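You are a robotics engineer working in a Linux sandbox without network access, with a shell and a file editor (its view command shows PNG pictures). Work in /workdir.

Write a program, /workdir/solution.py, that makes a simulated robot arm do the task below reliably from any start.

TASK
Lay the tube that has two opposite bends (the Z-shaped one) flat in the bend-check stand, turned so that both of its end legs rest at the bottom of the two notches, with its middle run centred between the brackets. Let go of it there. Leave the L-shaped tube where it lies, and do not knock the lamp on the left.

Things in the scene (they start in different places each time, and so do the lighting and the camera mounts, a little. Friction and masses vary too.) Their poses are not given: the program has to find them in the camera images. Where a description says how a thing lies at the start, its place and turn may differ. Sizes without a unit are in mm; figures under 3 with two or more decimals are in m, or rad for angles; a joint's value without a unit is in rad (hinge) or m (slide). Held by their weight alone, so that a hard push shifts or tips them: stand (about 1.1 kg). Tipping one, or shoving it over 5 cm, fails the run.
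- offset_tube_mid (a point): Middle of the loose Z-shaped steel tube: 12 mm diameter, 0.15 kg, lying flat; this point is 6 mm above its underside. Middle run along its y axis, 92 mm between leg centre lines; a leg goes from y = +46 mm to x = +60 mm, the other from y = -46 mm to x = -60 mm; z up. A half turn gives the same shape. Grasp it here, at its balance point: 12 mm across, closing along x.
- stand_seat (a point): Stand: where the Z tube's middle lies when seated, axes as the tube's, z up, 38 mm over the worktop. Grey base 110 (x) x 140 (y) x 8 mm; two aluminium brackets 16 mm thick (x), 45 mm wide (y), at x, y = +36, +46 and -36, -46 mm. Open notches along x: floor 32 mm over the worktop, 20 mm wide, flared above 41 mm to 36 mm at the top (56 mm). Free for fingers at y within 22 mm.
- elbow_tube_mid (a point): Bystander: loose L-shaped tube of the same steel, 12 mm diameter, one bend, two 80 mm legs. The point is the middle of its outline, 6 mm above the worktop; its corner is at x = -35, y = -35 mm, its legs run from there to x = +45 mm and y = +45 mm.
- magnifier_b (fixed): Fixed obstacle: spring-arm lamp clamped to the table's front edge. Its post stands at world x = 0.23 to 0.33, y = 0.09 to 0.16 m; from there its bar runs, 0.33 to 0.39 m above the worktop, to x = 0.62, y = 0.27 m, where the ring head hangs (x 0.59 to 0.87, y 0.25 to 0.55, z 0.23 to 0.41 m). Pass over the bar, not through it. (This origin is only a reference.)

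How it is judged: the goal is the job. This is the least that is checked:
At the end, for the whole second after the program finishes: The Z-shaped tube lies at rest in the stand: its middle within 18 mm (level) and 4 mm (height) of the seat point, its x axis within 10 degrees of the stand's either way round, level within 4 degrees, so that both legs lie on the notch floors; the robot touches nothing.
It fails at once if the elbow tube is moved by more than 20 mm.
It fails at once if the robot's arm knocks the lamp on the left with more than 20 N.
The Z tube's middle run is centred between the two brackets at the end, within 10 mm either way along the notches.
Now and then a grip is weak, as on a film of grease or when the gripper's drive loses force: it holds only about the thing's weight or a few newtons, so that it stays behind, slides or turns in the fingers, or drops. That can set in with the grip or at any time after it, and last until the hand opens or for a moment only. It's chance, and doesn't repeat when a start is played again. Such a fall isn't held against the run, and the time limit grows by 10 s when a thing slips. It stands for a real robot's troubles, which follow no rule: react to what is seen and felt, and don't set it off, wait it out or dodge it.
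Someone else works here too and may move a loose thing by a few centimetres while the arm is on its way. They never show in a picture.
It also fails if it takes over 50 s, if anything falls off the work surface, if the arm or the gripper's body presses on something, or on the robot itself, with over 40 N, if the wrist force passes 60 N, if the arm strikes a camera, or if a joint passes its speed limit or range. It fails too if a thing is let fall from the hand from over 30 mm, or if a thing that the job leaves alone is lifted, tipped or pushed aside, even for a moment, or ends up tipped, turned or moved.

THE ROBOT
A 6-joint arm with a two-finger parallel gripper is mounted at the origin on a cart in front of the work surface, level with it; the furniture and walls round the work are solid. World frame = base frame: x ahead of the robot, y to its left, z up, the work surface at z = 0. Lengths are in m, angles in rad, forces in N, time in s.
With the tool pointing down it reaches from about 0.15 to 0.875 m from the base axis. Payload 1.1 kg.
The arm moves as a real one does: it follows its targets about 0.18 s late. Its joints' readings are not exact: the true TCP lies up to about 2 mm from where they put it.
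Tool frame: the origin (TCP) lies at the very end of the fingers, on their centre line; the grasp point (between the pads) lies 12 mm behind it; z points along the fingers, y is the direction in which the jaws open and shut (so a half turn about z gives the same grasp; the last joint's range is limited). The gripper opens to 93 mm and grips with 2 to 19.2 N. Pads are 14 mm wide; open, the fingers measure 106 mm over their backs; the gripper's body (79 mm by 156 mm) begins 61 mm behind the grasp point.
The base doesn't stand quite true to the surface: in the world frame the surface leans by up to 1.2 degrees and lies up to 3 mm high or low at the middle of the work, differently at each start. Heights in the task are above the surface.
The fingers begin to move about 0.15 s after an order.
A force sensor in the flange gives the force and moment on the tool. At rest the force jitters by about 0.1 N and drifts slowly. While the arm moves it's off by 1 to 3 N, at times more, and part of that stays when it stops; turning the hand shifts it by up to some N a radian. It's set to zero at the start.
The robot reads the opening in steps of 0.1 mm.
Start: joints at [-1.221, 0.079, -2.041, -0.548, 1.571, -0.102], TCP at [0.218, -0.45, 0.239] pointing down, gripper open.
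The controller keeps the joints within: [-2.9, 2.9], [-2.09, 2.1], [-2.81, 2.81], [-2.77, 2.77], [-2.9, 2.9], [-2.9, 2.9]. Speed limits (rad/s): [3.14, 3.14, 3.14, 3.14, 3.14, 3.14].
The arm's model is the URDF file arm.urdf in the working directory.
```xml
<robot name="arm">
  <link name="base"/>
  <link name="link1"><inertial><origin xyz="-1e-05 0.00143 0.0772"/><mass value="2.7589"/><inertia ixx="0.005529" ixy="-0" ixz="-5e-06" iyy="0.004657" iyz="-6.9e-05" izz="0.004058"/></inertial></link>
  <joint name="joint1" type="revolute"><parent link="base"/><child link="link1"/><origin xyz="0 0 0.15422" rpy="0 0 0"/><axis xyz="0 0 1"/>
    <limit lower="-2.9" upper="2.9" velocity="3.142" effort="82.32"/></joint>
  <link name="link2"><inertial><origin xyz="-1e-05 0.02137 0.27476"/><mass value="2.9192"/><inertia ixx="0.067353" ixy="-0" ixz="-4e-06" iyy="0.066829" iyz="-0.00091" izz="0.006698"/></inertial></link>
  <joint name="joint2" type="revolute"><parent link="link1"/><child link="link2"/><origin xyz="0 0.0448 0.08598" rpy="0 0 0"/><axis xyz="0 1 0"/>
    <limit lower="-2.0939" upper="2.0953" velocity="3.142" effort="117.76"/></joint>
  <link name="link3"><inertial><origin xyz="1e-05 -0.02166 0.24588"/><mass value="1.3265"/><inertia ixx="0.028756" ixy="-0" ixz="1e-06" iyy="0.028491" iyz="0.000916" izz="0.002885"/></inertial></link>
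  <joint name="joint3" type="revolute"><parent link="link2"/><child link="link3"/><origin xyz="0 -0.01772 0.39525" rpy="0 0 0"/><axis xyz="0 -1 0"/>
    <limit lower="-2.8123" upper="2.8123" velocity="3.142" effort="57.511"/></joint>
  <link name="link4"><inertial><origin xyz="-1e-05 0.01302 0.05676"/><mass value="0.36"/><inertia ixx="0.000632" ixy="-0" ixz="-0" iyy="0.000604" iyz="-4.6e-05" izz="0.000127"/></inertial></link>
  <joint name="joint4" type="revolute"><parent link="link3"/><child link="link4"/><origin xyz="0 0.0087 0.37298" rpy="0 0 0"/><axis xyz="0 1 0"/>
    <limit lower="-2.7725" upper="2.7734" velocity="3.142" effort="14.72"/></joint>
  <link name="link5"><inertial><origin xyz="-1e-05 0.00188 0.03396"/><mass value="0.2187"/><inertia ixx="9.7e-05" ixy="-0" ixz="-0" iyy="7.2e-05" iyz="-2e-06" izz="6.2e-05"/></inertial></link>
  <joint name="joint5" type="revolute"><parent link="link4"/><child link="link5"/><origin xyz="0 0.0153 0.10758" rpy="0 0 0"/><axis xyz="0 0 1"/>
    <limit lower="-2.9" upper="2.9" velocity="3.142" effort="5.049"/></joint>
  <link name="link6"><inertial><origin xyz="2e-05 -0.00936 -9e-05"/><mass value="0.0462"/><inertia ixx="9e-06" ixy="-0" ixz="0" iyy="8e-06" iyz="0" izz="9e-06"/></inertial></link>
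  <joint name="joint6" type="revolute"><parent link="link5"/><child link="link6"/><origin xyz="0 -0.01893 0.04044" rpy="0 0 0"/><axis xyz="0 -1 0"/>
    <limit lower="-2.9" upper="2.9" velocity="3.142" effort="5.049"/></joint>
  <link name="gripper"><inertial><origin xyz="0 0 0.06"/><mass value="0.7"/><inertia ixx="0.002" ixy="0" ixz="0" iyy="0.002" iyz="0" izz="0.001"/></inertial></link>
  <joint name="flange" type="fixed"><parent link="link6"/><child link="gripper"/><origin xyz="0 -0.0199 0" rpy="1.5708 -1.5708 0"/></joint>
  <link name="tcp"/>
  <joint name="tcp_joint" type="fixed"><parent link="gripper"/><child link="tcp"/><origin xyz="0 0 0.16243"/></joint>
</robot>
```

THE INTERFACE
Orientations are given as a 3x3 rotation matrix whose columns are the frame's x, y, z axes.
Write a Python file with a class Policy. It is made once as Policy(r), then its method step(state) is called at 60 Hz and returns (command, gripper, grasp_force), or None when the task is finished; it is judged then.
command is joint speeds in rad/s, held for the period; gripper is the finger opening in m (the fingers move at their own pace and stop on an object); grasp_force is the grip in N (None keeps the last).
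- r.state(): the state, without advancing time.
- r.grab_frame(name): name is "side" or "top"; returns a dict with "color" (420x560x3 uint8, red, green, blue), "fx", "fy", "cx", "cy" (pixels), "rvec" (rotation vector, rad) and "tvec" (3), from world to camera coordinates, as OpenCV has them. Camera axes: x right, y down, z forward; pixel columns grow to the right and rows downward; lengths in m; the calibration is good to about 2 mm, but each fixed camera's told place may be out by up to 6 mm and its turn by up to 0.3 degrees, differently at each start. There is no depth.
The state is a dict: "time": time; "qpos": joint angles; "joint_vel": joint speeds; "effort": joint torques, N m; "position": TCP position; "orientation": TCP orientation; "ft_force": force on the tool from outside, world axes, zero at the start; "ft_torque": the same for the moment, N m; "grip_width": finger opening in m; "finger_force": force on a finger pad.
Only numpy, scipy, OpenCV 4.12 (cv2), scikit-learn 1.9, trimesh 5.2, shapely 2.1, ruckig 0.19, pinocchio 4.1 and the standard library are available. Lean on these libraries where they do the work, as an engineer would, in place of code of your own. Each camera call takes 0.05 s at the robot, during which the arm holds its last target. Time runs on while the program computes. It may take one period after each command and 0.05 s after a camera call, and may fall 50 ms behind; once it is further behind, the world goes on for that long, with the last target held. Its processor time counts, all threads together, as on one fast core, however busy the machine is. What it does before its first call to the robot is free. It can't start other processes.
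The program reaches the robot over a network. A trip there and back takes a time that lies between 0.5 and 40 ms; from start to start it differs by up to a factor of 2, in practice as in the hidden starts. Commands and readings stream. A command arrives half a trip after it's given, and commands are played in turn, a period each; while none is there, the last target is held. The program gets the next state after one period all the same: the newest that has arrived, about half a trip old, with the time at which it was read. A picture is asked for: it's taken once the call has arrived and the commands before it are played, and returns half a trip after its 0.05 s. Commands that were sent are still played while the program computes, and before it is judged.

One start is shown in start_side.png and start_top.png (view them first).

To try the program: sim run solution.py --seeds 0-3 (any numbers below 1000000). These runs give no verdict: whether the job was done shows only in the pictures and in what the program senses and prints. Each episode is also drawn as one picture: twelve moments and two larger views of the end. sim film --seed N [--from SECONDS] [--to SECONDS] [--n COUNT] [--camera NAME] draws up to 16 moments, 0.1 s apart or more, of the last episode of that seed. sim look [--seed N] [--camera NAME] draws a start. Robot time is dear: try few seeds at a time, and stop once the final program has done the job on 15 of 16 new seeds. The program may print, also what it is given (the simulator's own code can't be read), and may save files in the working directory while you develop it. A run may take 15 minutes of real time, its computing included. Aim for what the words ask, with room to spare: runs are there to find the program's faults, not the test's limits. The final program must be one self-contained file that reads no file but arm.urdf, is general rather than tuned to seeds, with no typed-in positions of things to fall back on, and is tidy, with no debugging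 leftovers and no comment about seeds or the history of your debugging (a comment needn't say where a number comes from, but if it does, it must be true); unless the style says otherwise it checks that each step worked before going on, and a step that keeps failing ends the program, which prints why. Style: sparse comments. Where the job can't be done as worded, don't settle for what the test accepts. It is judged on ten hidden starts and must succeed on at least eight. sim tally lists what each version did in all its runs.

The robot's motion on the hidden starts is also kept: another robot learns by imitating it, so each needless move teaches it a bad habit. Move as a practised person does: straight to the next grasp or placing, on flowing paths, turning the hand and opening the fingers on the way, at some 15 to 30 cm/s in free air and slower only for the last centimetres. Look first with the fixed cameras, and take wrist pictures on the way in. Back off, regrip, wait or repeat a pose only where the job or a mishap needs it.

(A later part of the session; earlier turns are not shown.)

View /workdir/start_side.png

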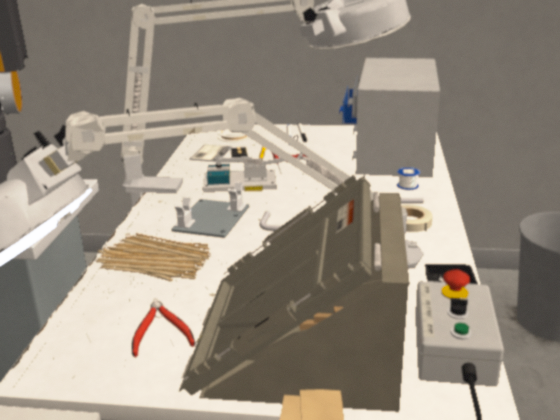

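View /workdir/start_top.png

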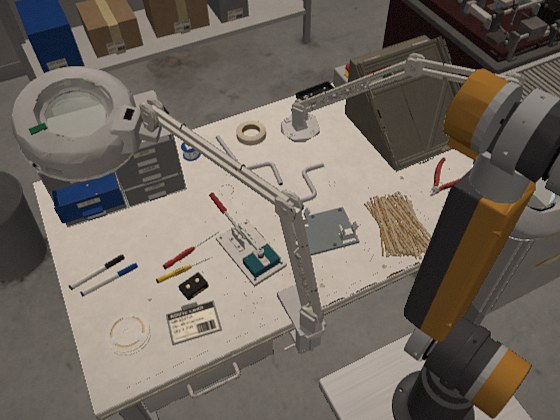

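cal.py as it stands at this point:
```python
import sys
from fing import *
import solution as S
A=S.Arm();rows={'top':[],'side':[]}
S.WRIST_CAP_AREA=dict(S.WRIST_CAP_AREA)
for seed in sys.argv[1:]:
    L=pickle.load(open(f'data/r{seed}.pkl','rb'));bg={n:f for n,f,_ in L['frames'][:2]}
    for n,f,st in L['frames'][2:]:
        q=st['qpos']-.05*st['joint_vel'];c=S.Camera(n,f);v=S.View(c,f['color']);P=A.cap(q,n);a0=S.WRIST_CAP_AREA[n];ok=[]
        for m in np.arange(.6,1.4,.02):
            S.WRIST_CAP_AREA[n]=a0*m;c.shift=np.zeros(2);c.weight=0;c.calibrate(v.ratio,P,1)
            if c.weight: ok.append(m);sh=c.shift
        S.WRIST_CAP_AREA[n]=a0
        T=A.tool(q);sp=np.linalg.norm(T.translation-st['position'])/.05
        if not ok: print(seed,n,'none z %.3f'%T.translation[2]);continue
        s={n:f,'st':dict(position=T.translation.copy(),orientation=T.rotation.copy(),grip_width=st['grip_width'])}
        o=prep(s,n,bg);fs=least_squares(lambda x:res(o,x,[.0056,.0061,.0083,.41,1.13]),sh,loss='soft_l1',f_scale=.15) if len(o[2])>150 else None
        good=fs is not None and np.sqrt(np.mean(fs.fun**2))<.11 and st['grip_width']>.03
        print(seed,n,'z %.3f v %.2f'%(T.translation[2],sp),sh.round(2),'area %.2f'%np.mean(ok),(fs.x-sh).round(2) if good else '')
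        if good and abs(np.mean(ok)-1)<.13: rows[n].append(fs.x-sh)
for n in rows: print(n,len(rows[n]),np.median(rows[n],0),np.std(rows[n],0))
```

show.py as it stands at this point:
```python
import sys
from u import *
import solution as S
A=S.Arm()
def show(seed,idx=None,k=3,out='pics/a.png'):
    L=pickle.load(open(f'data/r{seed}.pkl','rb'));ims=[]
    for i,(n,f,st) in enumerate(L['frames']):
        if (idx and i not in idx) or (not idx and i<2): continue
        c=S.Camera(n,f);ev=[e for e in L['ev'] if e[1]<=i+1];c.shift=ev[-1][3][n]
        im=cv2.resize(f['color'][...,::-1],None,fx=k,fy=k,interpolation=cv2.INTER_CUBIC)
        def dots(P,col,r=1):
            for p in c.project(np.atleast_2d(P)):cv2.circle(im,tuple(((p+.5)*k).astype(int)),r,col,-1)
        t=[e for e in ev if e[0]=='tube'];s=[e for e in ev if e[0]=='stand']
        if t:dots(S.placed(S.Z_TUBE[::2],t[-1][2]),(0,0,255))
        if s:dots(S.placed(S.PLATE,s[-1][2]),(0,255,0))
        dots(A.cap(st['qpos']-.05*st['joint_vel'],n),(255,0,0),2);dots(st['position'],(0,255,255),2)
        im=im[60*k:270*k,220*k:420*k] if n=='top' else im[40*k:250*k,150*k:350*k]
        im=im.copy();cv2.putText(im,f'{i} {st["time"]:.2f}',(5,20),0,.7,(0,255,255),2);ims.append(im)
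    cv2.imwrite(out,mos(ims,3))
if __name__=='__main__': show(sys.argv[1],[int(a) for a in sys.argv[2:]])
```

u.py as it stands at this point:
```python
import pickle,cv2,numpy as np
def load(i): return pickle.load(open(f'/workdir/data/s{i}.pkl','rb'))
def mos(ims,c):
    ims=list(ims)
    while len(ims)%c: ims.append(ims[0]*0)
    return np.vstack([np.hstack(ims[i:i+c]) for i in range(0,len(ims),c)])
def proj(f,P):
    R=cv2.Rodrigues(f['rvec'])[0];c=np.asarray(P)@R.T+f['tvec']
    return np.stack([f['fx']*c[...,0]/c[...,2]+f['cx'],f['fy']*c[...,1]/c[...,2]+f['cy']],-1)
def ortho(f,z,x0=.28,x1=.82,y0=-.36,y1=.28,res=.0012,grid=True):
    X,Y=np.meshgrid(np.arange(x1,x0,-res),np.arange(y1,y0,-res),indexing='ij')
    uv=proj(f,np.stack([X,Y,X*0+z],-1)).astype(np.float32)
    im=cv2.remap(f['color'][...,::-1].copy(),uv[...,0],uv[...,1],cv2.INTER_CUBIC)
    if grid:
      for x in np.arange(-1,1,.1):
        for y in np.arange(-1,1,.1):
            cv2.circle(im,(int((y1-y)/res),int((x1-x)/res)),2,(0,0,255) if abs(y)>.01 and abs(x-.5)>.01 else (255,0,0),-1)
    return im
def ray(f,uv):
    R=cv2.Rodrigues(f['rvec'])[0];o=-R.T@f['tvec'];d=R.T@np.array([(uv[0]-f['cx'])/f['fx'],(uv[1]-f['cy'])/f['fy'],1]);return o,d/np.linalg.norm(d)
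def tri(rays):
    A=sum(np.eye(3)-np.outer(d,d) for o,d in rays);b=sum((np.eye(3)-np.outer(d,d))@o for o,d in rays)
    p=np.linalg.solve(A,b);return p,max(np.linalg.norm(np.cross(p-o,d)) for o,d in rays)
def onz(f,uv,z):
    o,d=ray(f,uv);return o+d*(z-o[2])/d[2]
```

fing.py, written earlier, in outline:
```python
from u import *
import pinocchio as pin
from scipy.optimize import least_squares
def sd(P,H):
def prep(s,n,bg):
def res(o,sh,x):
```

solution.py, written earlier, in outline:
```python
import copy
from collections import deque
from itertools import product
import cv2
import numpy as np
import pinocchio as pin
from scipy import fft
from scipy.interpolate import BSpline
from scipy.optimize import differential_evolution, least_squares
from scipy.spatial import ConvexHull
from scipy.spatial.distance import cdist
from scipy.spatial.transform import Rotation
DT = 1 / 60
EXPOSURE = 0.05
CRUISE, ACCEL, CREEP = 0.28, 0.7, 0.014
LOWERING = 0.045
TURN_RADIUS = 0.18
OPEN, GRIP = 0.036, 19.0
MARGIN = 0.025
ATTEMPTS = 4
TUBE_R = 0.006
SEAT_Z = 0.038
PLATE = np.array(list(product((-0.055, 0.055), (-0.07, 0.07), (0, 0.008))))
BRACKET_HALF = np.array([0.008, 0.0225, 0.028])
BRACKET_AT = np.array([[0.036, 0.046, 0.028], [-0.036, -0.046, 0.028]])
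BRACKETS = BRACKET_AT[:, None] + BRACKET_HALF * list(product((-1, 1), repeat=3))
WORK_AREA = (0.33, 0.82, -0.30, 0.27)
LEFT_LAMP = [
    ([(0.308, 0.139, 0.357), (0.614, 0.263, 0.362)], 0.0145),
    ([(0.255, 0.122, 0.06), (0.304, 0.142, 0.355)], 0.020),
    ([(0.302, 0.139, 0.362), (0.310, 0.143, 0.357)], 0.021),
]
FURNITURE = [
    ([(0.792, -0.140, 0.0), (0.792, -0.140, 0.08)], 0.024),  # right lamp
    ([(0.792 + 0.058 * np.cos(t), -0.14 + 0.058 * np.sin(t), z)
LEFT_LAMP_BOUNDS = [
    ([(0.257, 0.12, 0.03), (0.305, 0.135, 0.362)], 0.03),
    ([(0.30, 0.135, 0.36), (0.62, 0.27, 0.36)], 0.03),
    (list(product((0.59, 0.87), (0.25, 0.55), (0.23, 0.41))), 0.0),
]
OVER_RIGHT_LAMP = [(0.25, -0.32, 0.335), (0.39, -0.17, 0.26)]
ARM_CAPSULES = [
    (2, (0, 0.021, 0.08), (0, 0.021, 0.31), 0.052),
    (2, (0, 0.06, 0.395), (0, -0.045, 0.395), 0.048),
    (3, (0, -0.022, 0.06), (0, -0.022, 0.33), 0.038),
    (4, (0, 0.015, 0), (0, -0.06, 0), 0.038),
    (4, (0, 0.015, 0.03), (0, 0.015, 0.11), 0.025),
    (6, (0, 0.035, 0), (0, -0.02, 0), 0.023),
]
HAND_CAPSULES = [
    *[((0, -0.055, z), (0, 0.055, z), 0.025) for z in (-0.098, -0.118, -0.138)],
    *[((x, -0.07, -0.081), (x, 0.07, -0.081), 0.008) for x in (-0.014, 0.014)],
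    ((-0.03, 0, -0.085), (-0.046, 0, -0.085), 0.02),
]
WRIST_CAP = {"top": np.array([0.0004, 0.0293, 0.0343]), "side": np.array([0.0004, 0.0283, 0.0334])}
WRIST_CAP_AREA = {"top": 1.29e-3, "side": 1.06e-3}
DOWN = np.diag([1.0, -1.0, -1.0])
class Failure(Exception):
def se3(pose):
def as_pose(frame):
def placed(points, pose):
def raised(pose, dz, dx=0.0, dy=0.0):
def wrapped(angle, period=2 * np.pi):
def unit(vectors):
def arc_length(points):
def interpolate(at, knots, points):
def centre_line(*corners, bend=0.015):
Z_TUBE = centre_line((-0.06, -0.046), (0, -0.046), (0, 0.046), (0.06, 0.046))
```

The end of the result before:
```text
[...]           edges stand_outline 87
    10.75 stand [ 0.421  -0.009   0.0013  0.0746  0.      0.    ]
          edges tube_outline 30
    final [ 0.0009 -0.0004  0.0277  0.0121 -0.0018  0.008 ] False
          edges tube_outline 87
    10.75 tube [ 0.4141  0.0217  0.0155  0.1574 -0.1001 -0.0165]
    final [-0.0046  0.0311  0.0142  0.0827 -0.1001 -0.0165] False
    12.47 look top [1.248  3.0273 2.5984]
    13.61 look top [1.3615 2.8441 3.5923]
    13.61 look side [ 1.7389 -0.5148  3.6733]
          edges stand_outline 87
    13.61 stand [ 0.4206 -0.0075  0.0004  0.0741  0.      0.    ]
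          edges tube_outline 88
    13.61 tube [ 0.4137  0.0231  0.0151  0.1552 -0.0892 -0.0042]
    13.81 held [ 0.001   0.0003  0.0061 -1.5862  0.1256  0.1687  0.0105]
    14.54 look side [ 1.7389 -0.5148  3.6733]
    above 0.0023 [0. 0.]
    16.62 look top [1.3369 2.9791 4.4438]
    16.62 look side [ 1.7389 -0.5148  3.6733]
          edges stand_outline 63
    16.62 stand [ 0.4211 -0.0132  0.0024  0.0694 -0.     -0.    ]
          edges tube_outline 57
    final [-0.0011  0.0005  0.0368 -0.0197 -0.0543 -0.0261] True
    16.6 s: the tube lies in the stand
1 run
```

```bash
cd /workdir; python cal.py 0 1 2 3 30 | sort -s -k1,2; python - <<'E'
from show import *
show(3,[0,2,3,4,5,6],out='pics/a.png');show(30,[2,3,5,6,7,8,9,13,18],out='pics/b.png');show(2,[2,3,4,7,8,9],out='pics/c.png')
E
```

View /workdir/pics/b.png

```text
0 side none z 0.146
0 side z 0.003 v 0.00 [-0.73 -0.58] area 1.03 
0 side z 0.095 v 0.13 [-0.98 -0.19] area 0.96 
0 side z 0.097 v 0.04 [-0.42 -0.26] area 0.97 [-0.3  -0.44]
0 top z 0.112 v 0.24 [ 0.38 -0.83] area 0.95 
0 top z 0.041 v 0.13 [ 0.12 -1.6 ] area 0.96 
0 top z 0.003 v 0.00 [ 0.15 -1.23] area 0.95 [0.23 0.25]
0 top z 0.091 v 0.08 [ 0.01 -0.96] area 0.96 
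1 side none z 0.149
1 side z -0.001 v 0.00 [2.13 1.1 ] area 0.98 
1 side z 0.094 v 0.17 [2.64 1.28] area 0.91 
1 side z 0.097 v 0.04 [2.23 1.89] area 0.91 
1 top z 0.112 v 0.25 [-1.56  4.06] area 0.98 
1 top z 0.036 v 0.13 [-1.74  3.25] area 0.98 
1 top z -0.001 v 0.01 [-1.7   3.55] area 0.95 
1 top z 0.091 v 0.08 [-1.68  4.53] area 0.98 
2 side z 0.112 v 0.28 [ 0.3  -1.07] area 1.26 [-0.28 -1.17]
2 side z 0.053 v 0.05 [ 0.26 -2.01] area 1.26 [ 0.25 -0.92]
2 side z 0.006 v 0.01 [ 0.08 -1.72] area 1.23 
2 side z 0.096 v 0.22 [ 2.1  -1.11] area 1.19 
2 side z 0.095 v 0.04 [0.72 0.28] area 1.18 [-0.42 -1.46]
2 top none z 0.086
2 top z 0.059 v 0.13 [-0.89 -2.06] area 0.60 [ 0.63 -0.25]
2 top z 0.028 v 0.11 [-0.74 -1.94] area 0.78 
2 top z 0.006 v 0.01 [-1.36 -1.89] area 0.84 
2 top none z 0.088
3 side none z 0.145
3 side z 0.050 v 0.08 [1.57 1.02] area 1.00 
3 side none z 0.160
3 side none z 0.016
3 side z 0.163 v 0.01 [2.57 1.97] area 0.70 
3 top z 0.111 v 0.25 [ 0.59 -1.14] area 0.95 
3 top z 0.059 v 0.13 [-0.05 -2.11] area 0.95 
3 top z 0.160 v 0.01 [-0.33 -1.15] area 0.93 
3 top none z 0.032
3 top none z 0.019
3 top z 0.163 v 0.01 [ 0.07 -2.16] area 1.03 
30 side none z 0.137
30 side z 0.009 v 0.01 [ 0.75 -1.51] area 0.68 
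30 side z 0.085 v 0.18 [ 2.22 -0.78] area 1.09 
30 side z 0.085 v 0.04 [ 1.55 -0.08] area 1.14 [-1.46 -0.47]
30 side z 0.089 v 0.00 [ 1.55 -0.65] area 1.12 [-1.63 -0.5 ]
30 side z 0.174 v 0.00 [ 1.77 -0.6 ] area 1.09 
30 side z 0.011 v 0.02 [-0.4  -1.18] area 0.70 
30 side z 0.085 v 0.18 [-0.43  0.41] area 0.70 
30 side z 0.094 v 0.05 [-0.1  -0.35] area 0.68 [ 0.24 -0.63]
30 top none z 0.099
30 top none z 0.042
30 top none z 0.009
30 top z 0.080 v 0.07 [0.92 3.62] area 0.89 [ 0.63 -0.57]
30 top z 0.088 v 0.01 [0.99 3.12] area 0.90 [ 0.5  -0.26]
30 top z 0.173 v 0.01 [0.85 3.54] area 0.87 [ 0.72 -0.49]
30 top z 0.051 v 0.12 [2.01 2.16] area 1.07 
30 top z 0.012 v 0.02 [1.66 2.37] area 1.05 
30 top z 0.089 v 0.08 [1.23 3.55] area 1.02 
side 2 [-0.966  -0.4729] [0.6618 0.0294]
top 4 [ 0.5656 -0.3729] [0.1845 0.3183]
```

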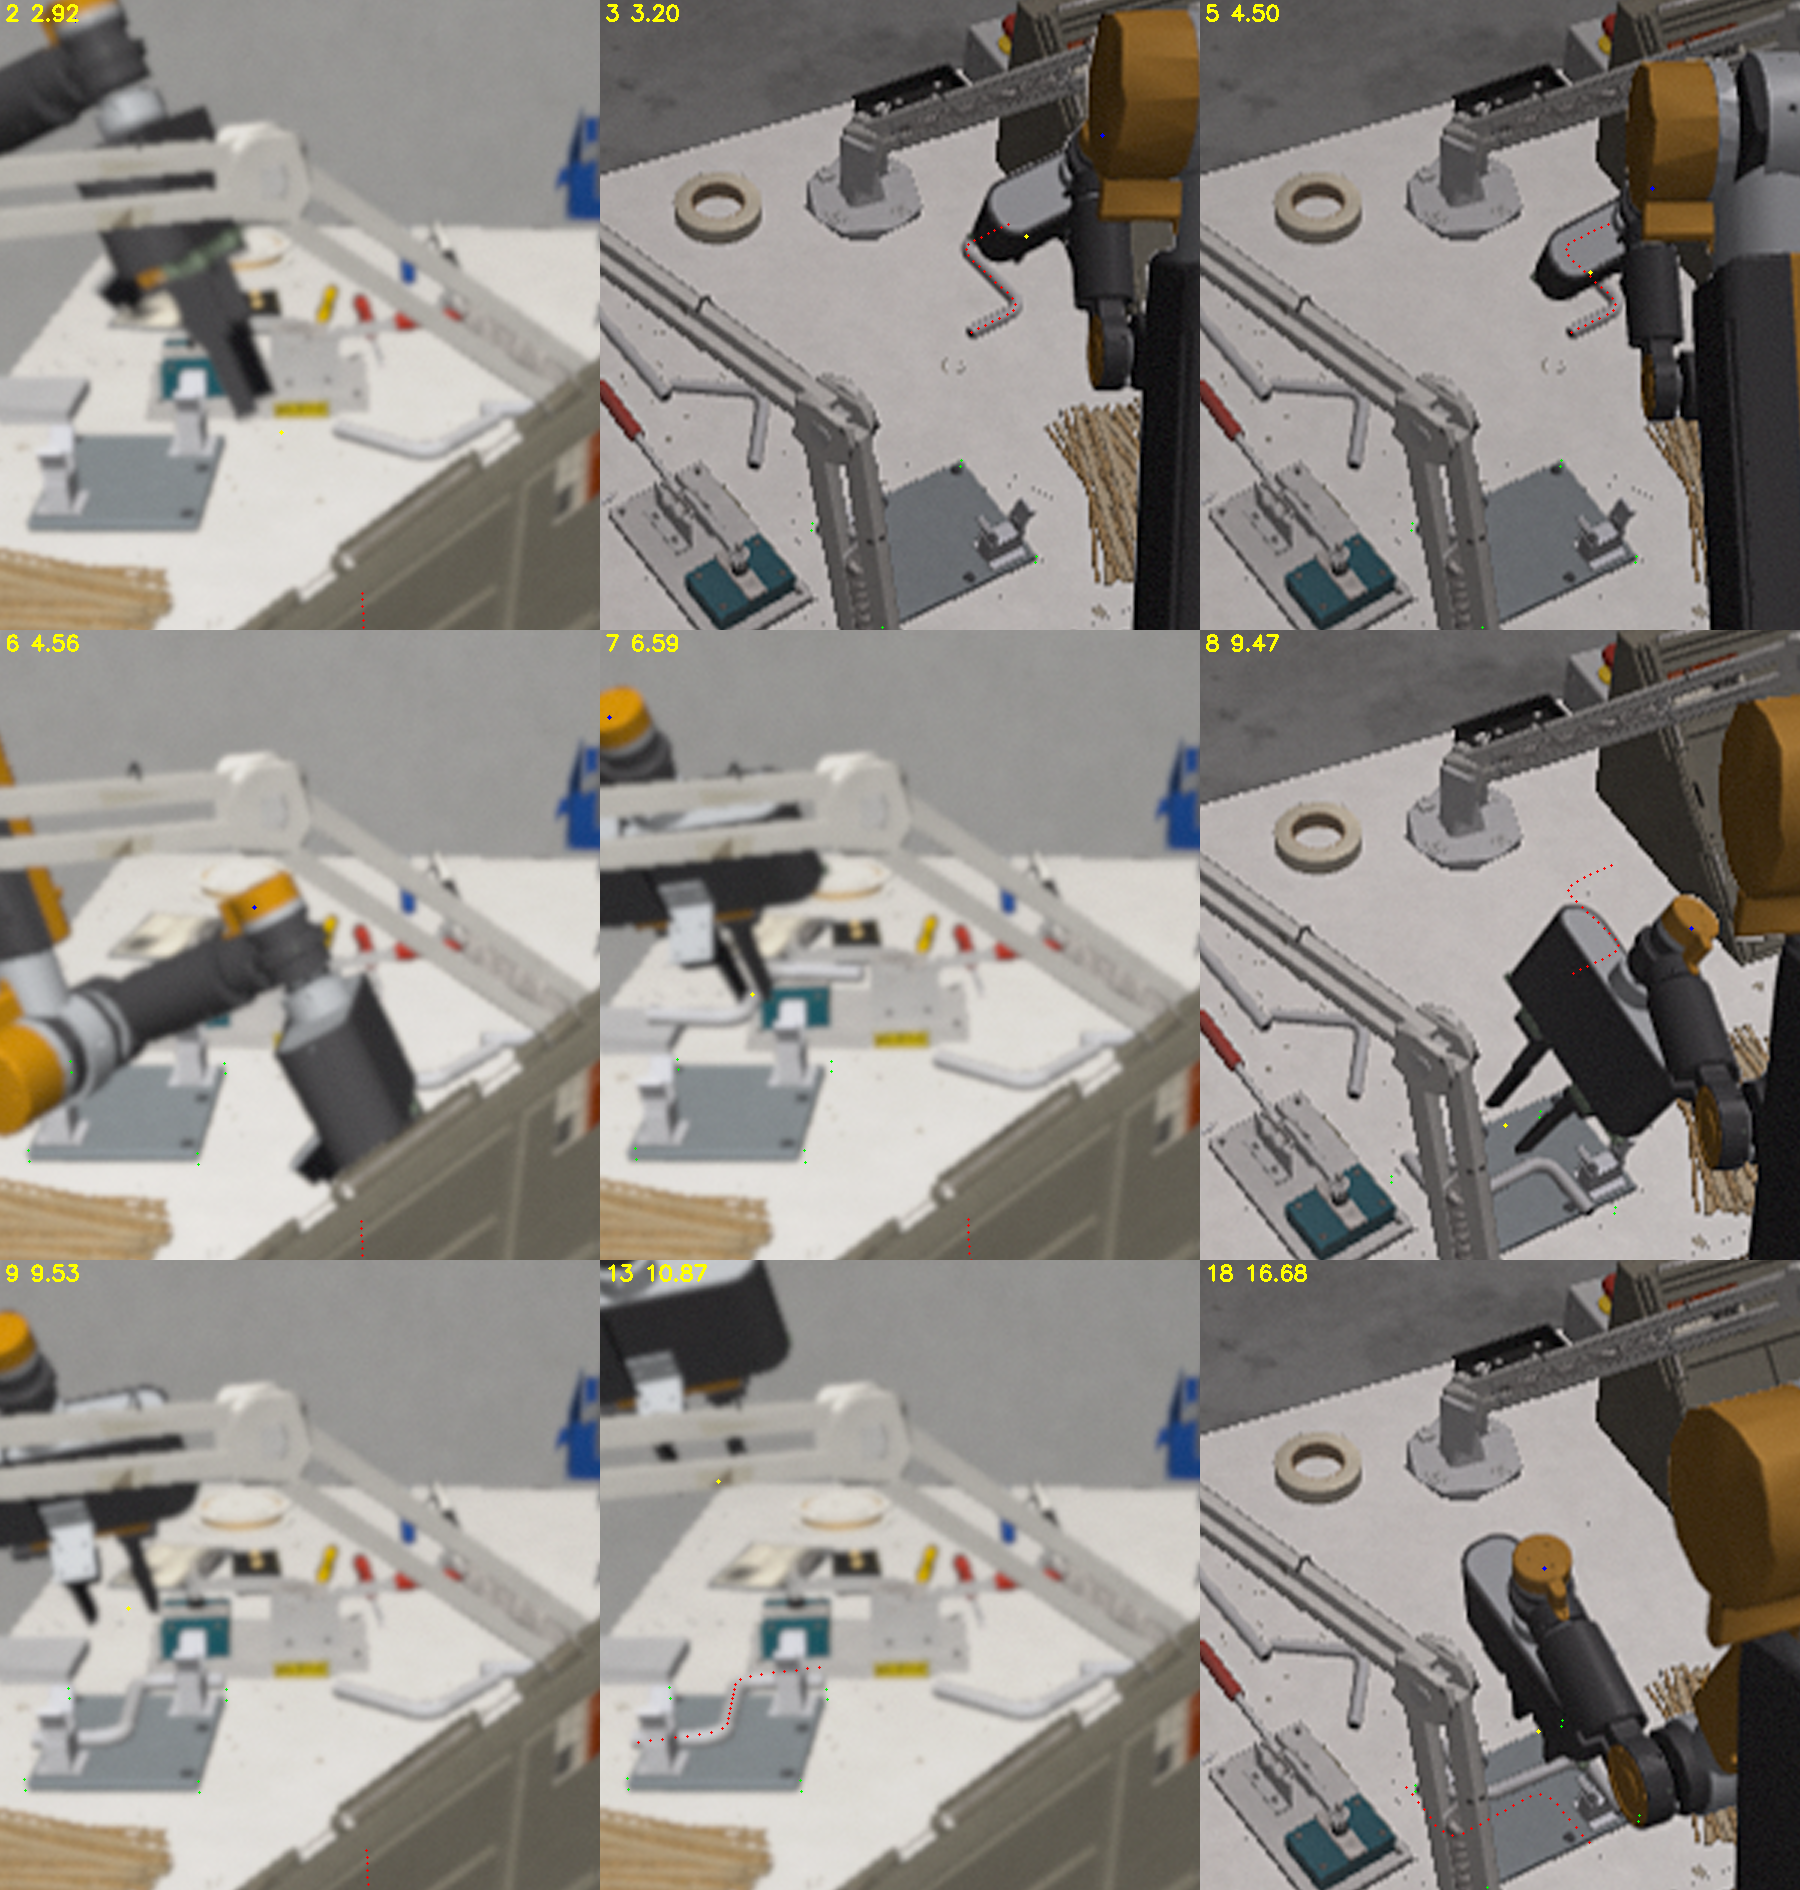

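```bash
cd /workdir; python - <<'E'
from u import *
import solution as S
L=pickle.load(open('data/r3.pkl','rb'));F=L['frames'];print([(n,st['time']) for n,f,st in F])
ims=[cv2.resize(F[i][1]['color'][90:260,190:400,::-1] if F[i][0]=='top' else F[i][1]['color'][110:280,170:380,::-1],None,fx=3,fy=3,interpolation=2) for i in (0,4,6,1,5,7)]
for s in(0,1,3):
    f=pickle.load(open(f'data/r{s}.pkl','rb'))['frames'][2][1];ims.append(cv2.resize(f['color'][0:170,170:380,::-1],None,fx=3,fy=3,interpolation=2))
cv2.imwrite('pics/a.png',mos(ims,3))
E
```

View /workdir/pics/a.png

```text
[('top', 0.0583), ('side', 0.1167), ('side', 3.3167), ('top', 3.5833), ('top', 3.8667), ('side', 3.925), ('top', 5.2417), ('side', 5.3), ('top', 7.8), ('top', 7.9167), ('side', 7.975), ('top', 9.3167), ('side', 9.375)]
```

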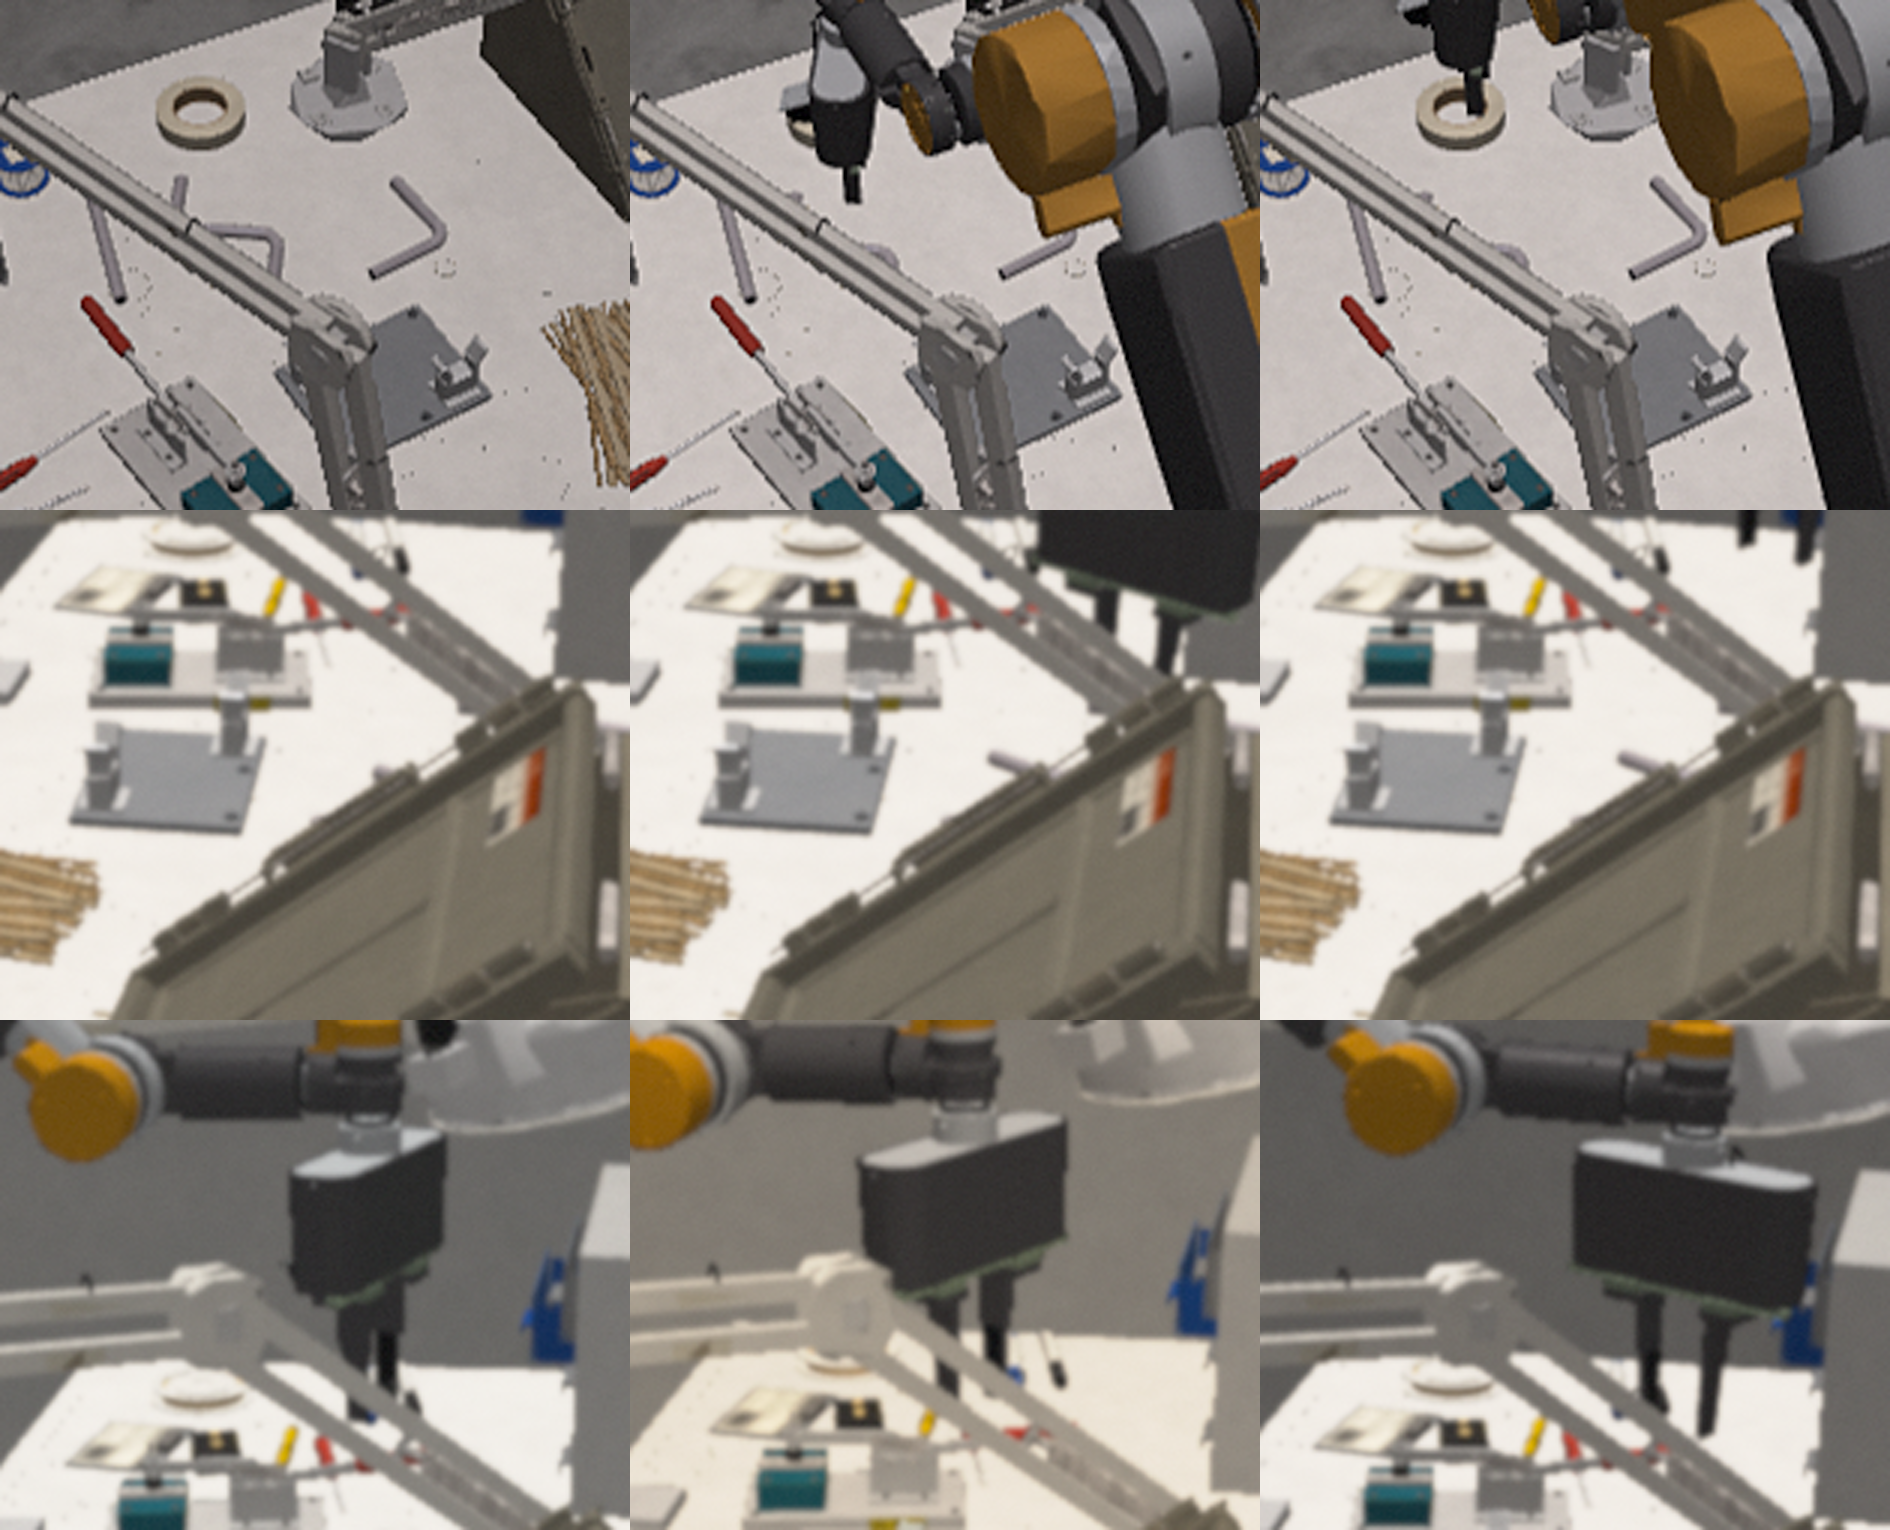

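```bash
cd /workdir; cat > capfit.py <<'E'
import sys,os,glob
from fing import *
import solution as S, shapely
A=S.Arm();obs=[]
def blob(v,c,P):
    e=c.project(P);r,g,b=cv2.split(cv2.getRectSubPix(v.ratio,(61,61),tuple(e.round())));w=r-b;o=w/(r+.06)*(np.abs(g-b-.52*w)<.25*w)
    if (o>.45).sum()<50 or e[1]<16:return
    m=(o>.47*np.median(o[o>.45])).astype(np.uint8);_,_,st,ce=cv2.connectedComponentsWithStats(cv2.morphologyEx(m,cv2.MORPH_OPEN,S.disc(3)))
    if len(st)<2:return
    j=1+np.argmin(np.linalg.norm(ce[1:]-30,axis=1))
    if np.linalg.norm(ce[j]-30)<8 and st[j,4]>100: return ce[j]-30+e.round(),st[j,4]
seeds=sys.argv[1:]
for si,seed in enumerate(seeds):
    L=pickle.load(open(f'data/r{seed}.pkl','rb'));bg={n:f for n,f,_ in L['frames'][:2]}
    for n,f,st in L['frames'][2:]:
        q=st['qpos']-.05*st['joint_vel'];c=S.Camera(n,f);v=S.View(c,f['color']);T=A.tool(q).copy();T5=A.data.oMi[5].copy();P=T5.act(np.array([0,.028,.034]))
        b=blob(v,c,P)
        if b is None: continue
        sp=np.linalg.norm(T.translation-st['position'])/.05;sh=b[0]-c.project(P)
        s={n:f,'st':dict(position=T.translation.copy(),orientation=T.rotation.copy(),grip_width=st['grip_width'])}
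        o=prep(s,n,bg);fs=least_squares(lambda x:res(o,x,[.0056,.0061,.0083,.41,1.13]),sh,loss='soft_l1',f_scale=.15) if len(o[2])>120 else None
        good=fs is not None and np.sqrt(np.mean(fs.fun**2))<.125 and st['grip_width']>.03 and np.abs(fs.x-sh).max()<2.2
        obs.append((2*si+(n=='side'),c,T5,b,fs.x if good else None,sp,seed))
t=np.arange(16)*np.pi/8
def model(x,c,T5):
    r,y0,y1,tx,tz,ty0,ty1=x[:7]*1e-3
    cyl=np.array([(r*np.cos(a),y,.04044+r*np.sin(a)) for a in t for y in(y0,y1)]);tab=np.array([(i*tx,y,z) for i in(1,-1) for y in(ty0,ty1) for z in(tz,.03)])
    g=shapely.union_all([shapely.MultiPoint(c.project(p@T5.rotation.T+T5.translation)).convex_hull for p in(cyl,tab)])
    return np.array(g.centroid.coords[0]),g.area
x0=np.r_[18,21,36,4,14,16,35.]
def R(x,pr=False):
    out=[(x[:7]-x0)/10]
    for k,c,T5,(ce,ar),fs,sp,seed in obs:
        m,a=model(x,c,T5);sh=x[9+2*k:11+2*k];w=1/(1+sp/.2);ra=ar/a/(1+x[7+k%2])-1
        out+=[(ce-m-sh)*w,[ra*10]]
        if fs is not None: out.append(fs-(ce-m))
        if pr:print(seed,c.name,'v %.2f'%sp,(ce-m).round(2),'%.2f'%ra,'' if fs is None else (fs-(ce-m)).round(2))
    return np.concatenate(out)
r=least_squares(R,np.r_[x0,0,0,np.zeros(4*len(seeds))],loss='soft_l1',f_scale=.4,max_nfev=25);R(r.x,True);print('X',r.x[:9])
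E
python capfit.py 0 1 2 3 4 5 6 30 | sort -s -k1,2
```

```text
0 side v 0.00 [-0.92 -1.07] 0.04 
0 side v 0.13 [-0.89 -0.71] 0.04 
0 side v 0.04 [-0.37 -0.79] 0.04 [-0.36  0.09]
0 top v 0.24 [ 0.8  -0.77] -0.01 
0 top v 0.13 [ 0.53 -1.47] -0.01 
0 top v 0.00 [ 0.54 -1.07] -0.02 [-0.17  0.09]
0 top v 0.08 [ 0.4  -0.82] -0.01 
1 side v 0.00 [1.89 0.57] -0.04 
1 side v 0.17 [2.47 0.72] -0.04 
1 side v 0.04 [2.   1.32] -0.04 [-0.29 -0.23]
1 top v 0.25 [-1.15  4.15] 0.01 
1 top v 0.13 [-1.36  3.4 ] 0.00 
1 top v 0.01 [-1.34  3.74] -0.02 
1 top v 0.08 [-1.3   4.75] -0.01 
2 side v 0.28 [-0.55 -2.07] -0.02 [ 0.58 -0.18]
2 side v 0.05 [-0.63 -2.84] -0.02 [ 1.14 -0.09]
2 side v 0.01 [-0.57 -2.29] 0.01 
2 side v 0.22 [ 1.11 -1.94] -0.00 
2 side v 0.04 [-0.37 -0.64] 0.00 [ 0.68 -0.54]
2 top v 0.26 [ 0.33 -2.33] -0.04 
2 top v 0.13 [-0.1  -2.49] -0.07 [-0.15  0.15]
2 top v 0.11 [-0.25 -2.25] -0.04 
2 top v 0.01 [-0.88 -2.18] -0.00 
3 side v 0.08 [1.46 0.49] 0.02 
3 top v 0.25 [ 0.95 -1.08] 0.01 
3 top v 0.13 [ 0.3  -2.01] 0.01 
3 top v 0.01 [ 0.04 -1.17] 0.01 
3 top v 0.01 [ 0.16 -1.56] 0.03 
30 side v 0.27 [-0.67 -5.14] -0.38 [-0.58  0.87]
30 side v 0.01 [ 0.31 -1.91] -0.09 
30 side v 0.18 [ 0.77 -1.38] -0.08 
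30 side v 0.04 [ 0.14 -0.72] -0.06 [-0.04  0.17]
30 side v 0.00 [ 0.14 -1.3 ] -0.07 [-0.22  0.14]
30 side v 0.02 [-0.11 -1.7 ] -0.11 
30 side v 0.18 [ 0.14 -0.14] -0.07 
30 side v 0.05 [ 0.42 -0.88] -0.08 [-0.28 -0.1 ]
30 top v 0.07 [1.6  3.47] -0.02 [-0.06 -0.42]
30 top v 0.01 [1.64 2.98] 0.01 [-0.14 -0.11]
30 top v 0.01 [1.57 3.31] 0.01 [-0.01 -0.27]
30 top v 0.12 [2.51 3.  ] 0.01 
30 top v 0.02 [2.15 3.25] -0.00 
30 top v 0.08 [1.65 4.24] -0.02 
4 side v 0.06 [-2.16 -1.45] 0.11 [0.11 0.69]
4 side v 0.00 [-1.77 -0.31] 0.13 
4 side v 0.27 [-0.34 -0.42] 0.09 
4 side v 0.01 [-1.96 -0.39] 0.08 [0.   0.39]
4 top v 0.27 [1.11 4.96] 0.02 
4 top v 0.12 [1.24 4.16] 0.03 
4 top v 0.17 [1.14 4.39] 0.00 
4 top v 0.01 [0.92 4.2 ] -0.00 
4 top v 0.02 [0.85 5.36] -0.01 
5 side v 0.00 [-1.62 -3.57] -0.03 
5 side v 0.25 [-1.62 -2.57] 0.06 
5 side v 0.01 [-2.47 -3.01] 0.04 [0.11 0.57]
5 top v 0.27 [1.14 1.74] 0.04 [-0.28 -0.28]
5 top v 0.25 [1.73 1.06] 0.06 [-0.58  0.04]
5 top v 0.02 [1.33 2.12] 0.00 
6 side v 0.23 [ 2.39 -2.65] -0.01 
6 side v 0.15 [ 2.41 -2.65] -0.01 
6 side v 0.14 [ 2.01 -2.58] 0.02 
6 side v 0.01 [ 2.05 -2.11] 0.01 [ 0.23 -0.27]
6 side v 0.01 [ 2.02 -3.04] -0.01 
6 side v 0.21 [ 2.19 -1.36] 0.02 
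6 side v 0.15 [ 1.94 -3.2 ] 0.03 
6 side v 0.01 [ 2.11 -2.38] 0.02 [0.08 0.06]
6 top v 0.27 [-1.09 -0.54] 0.04 [0.02 0.45]
6 top v 0.24 [-1.22 -0.82] 0.05 [0.24 0.39]
6 top v 0.02 [-0.88  0.28] -0.02 
6 top v 0.18 [-0.76  1.23] -0.03 
6 top v 0.01 [-0.83  0.21] -0.02 
6 top v 0.02 [-0.84  0.21] -0.02 
X [17.1278 21.2123 33.8442  2.9459  6.4333 21.423  33.6504  0.1825  0.172 ]
```

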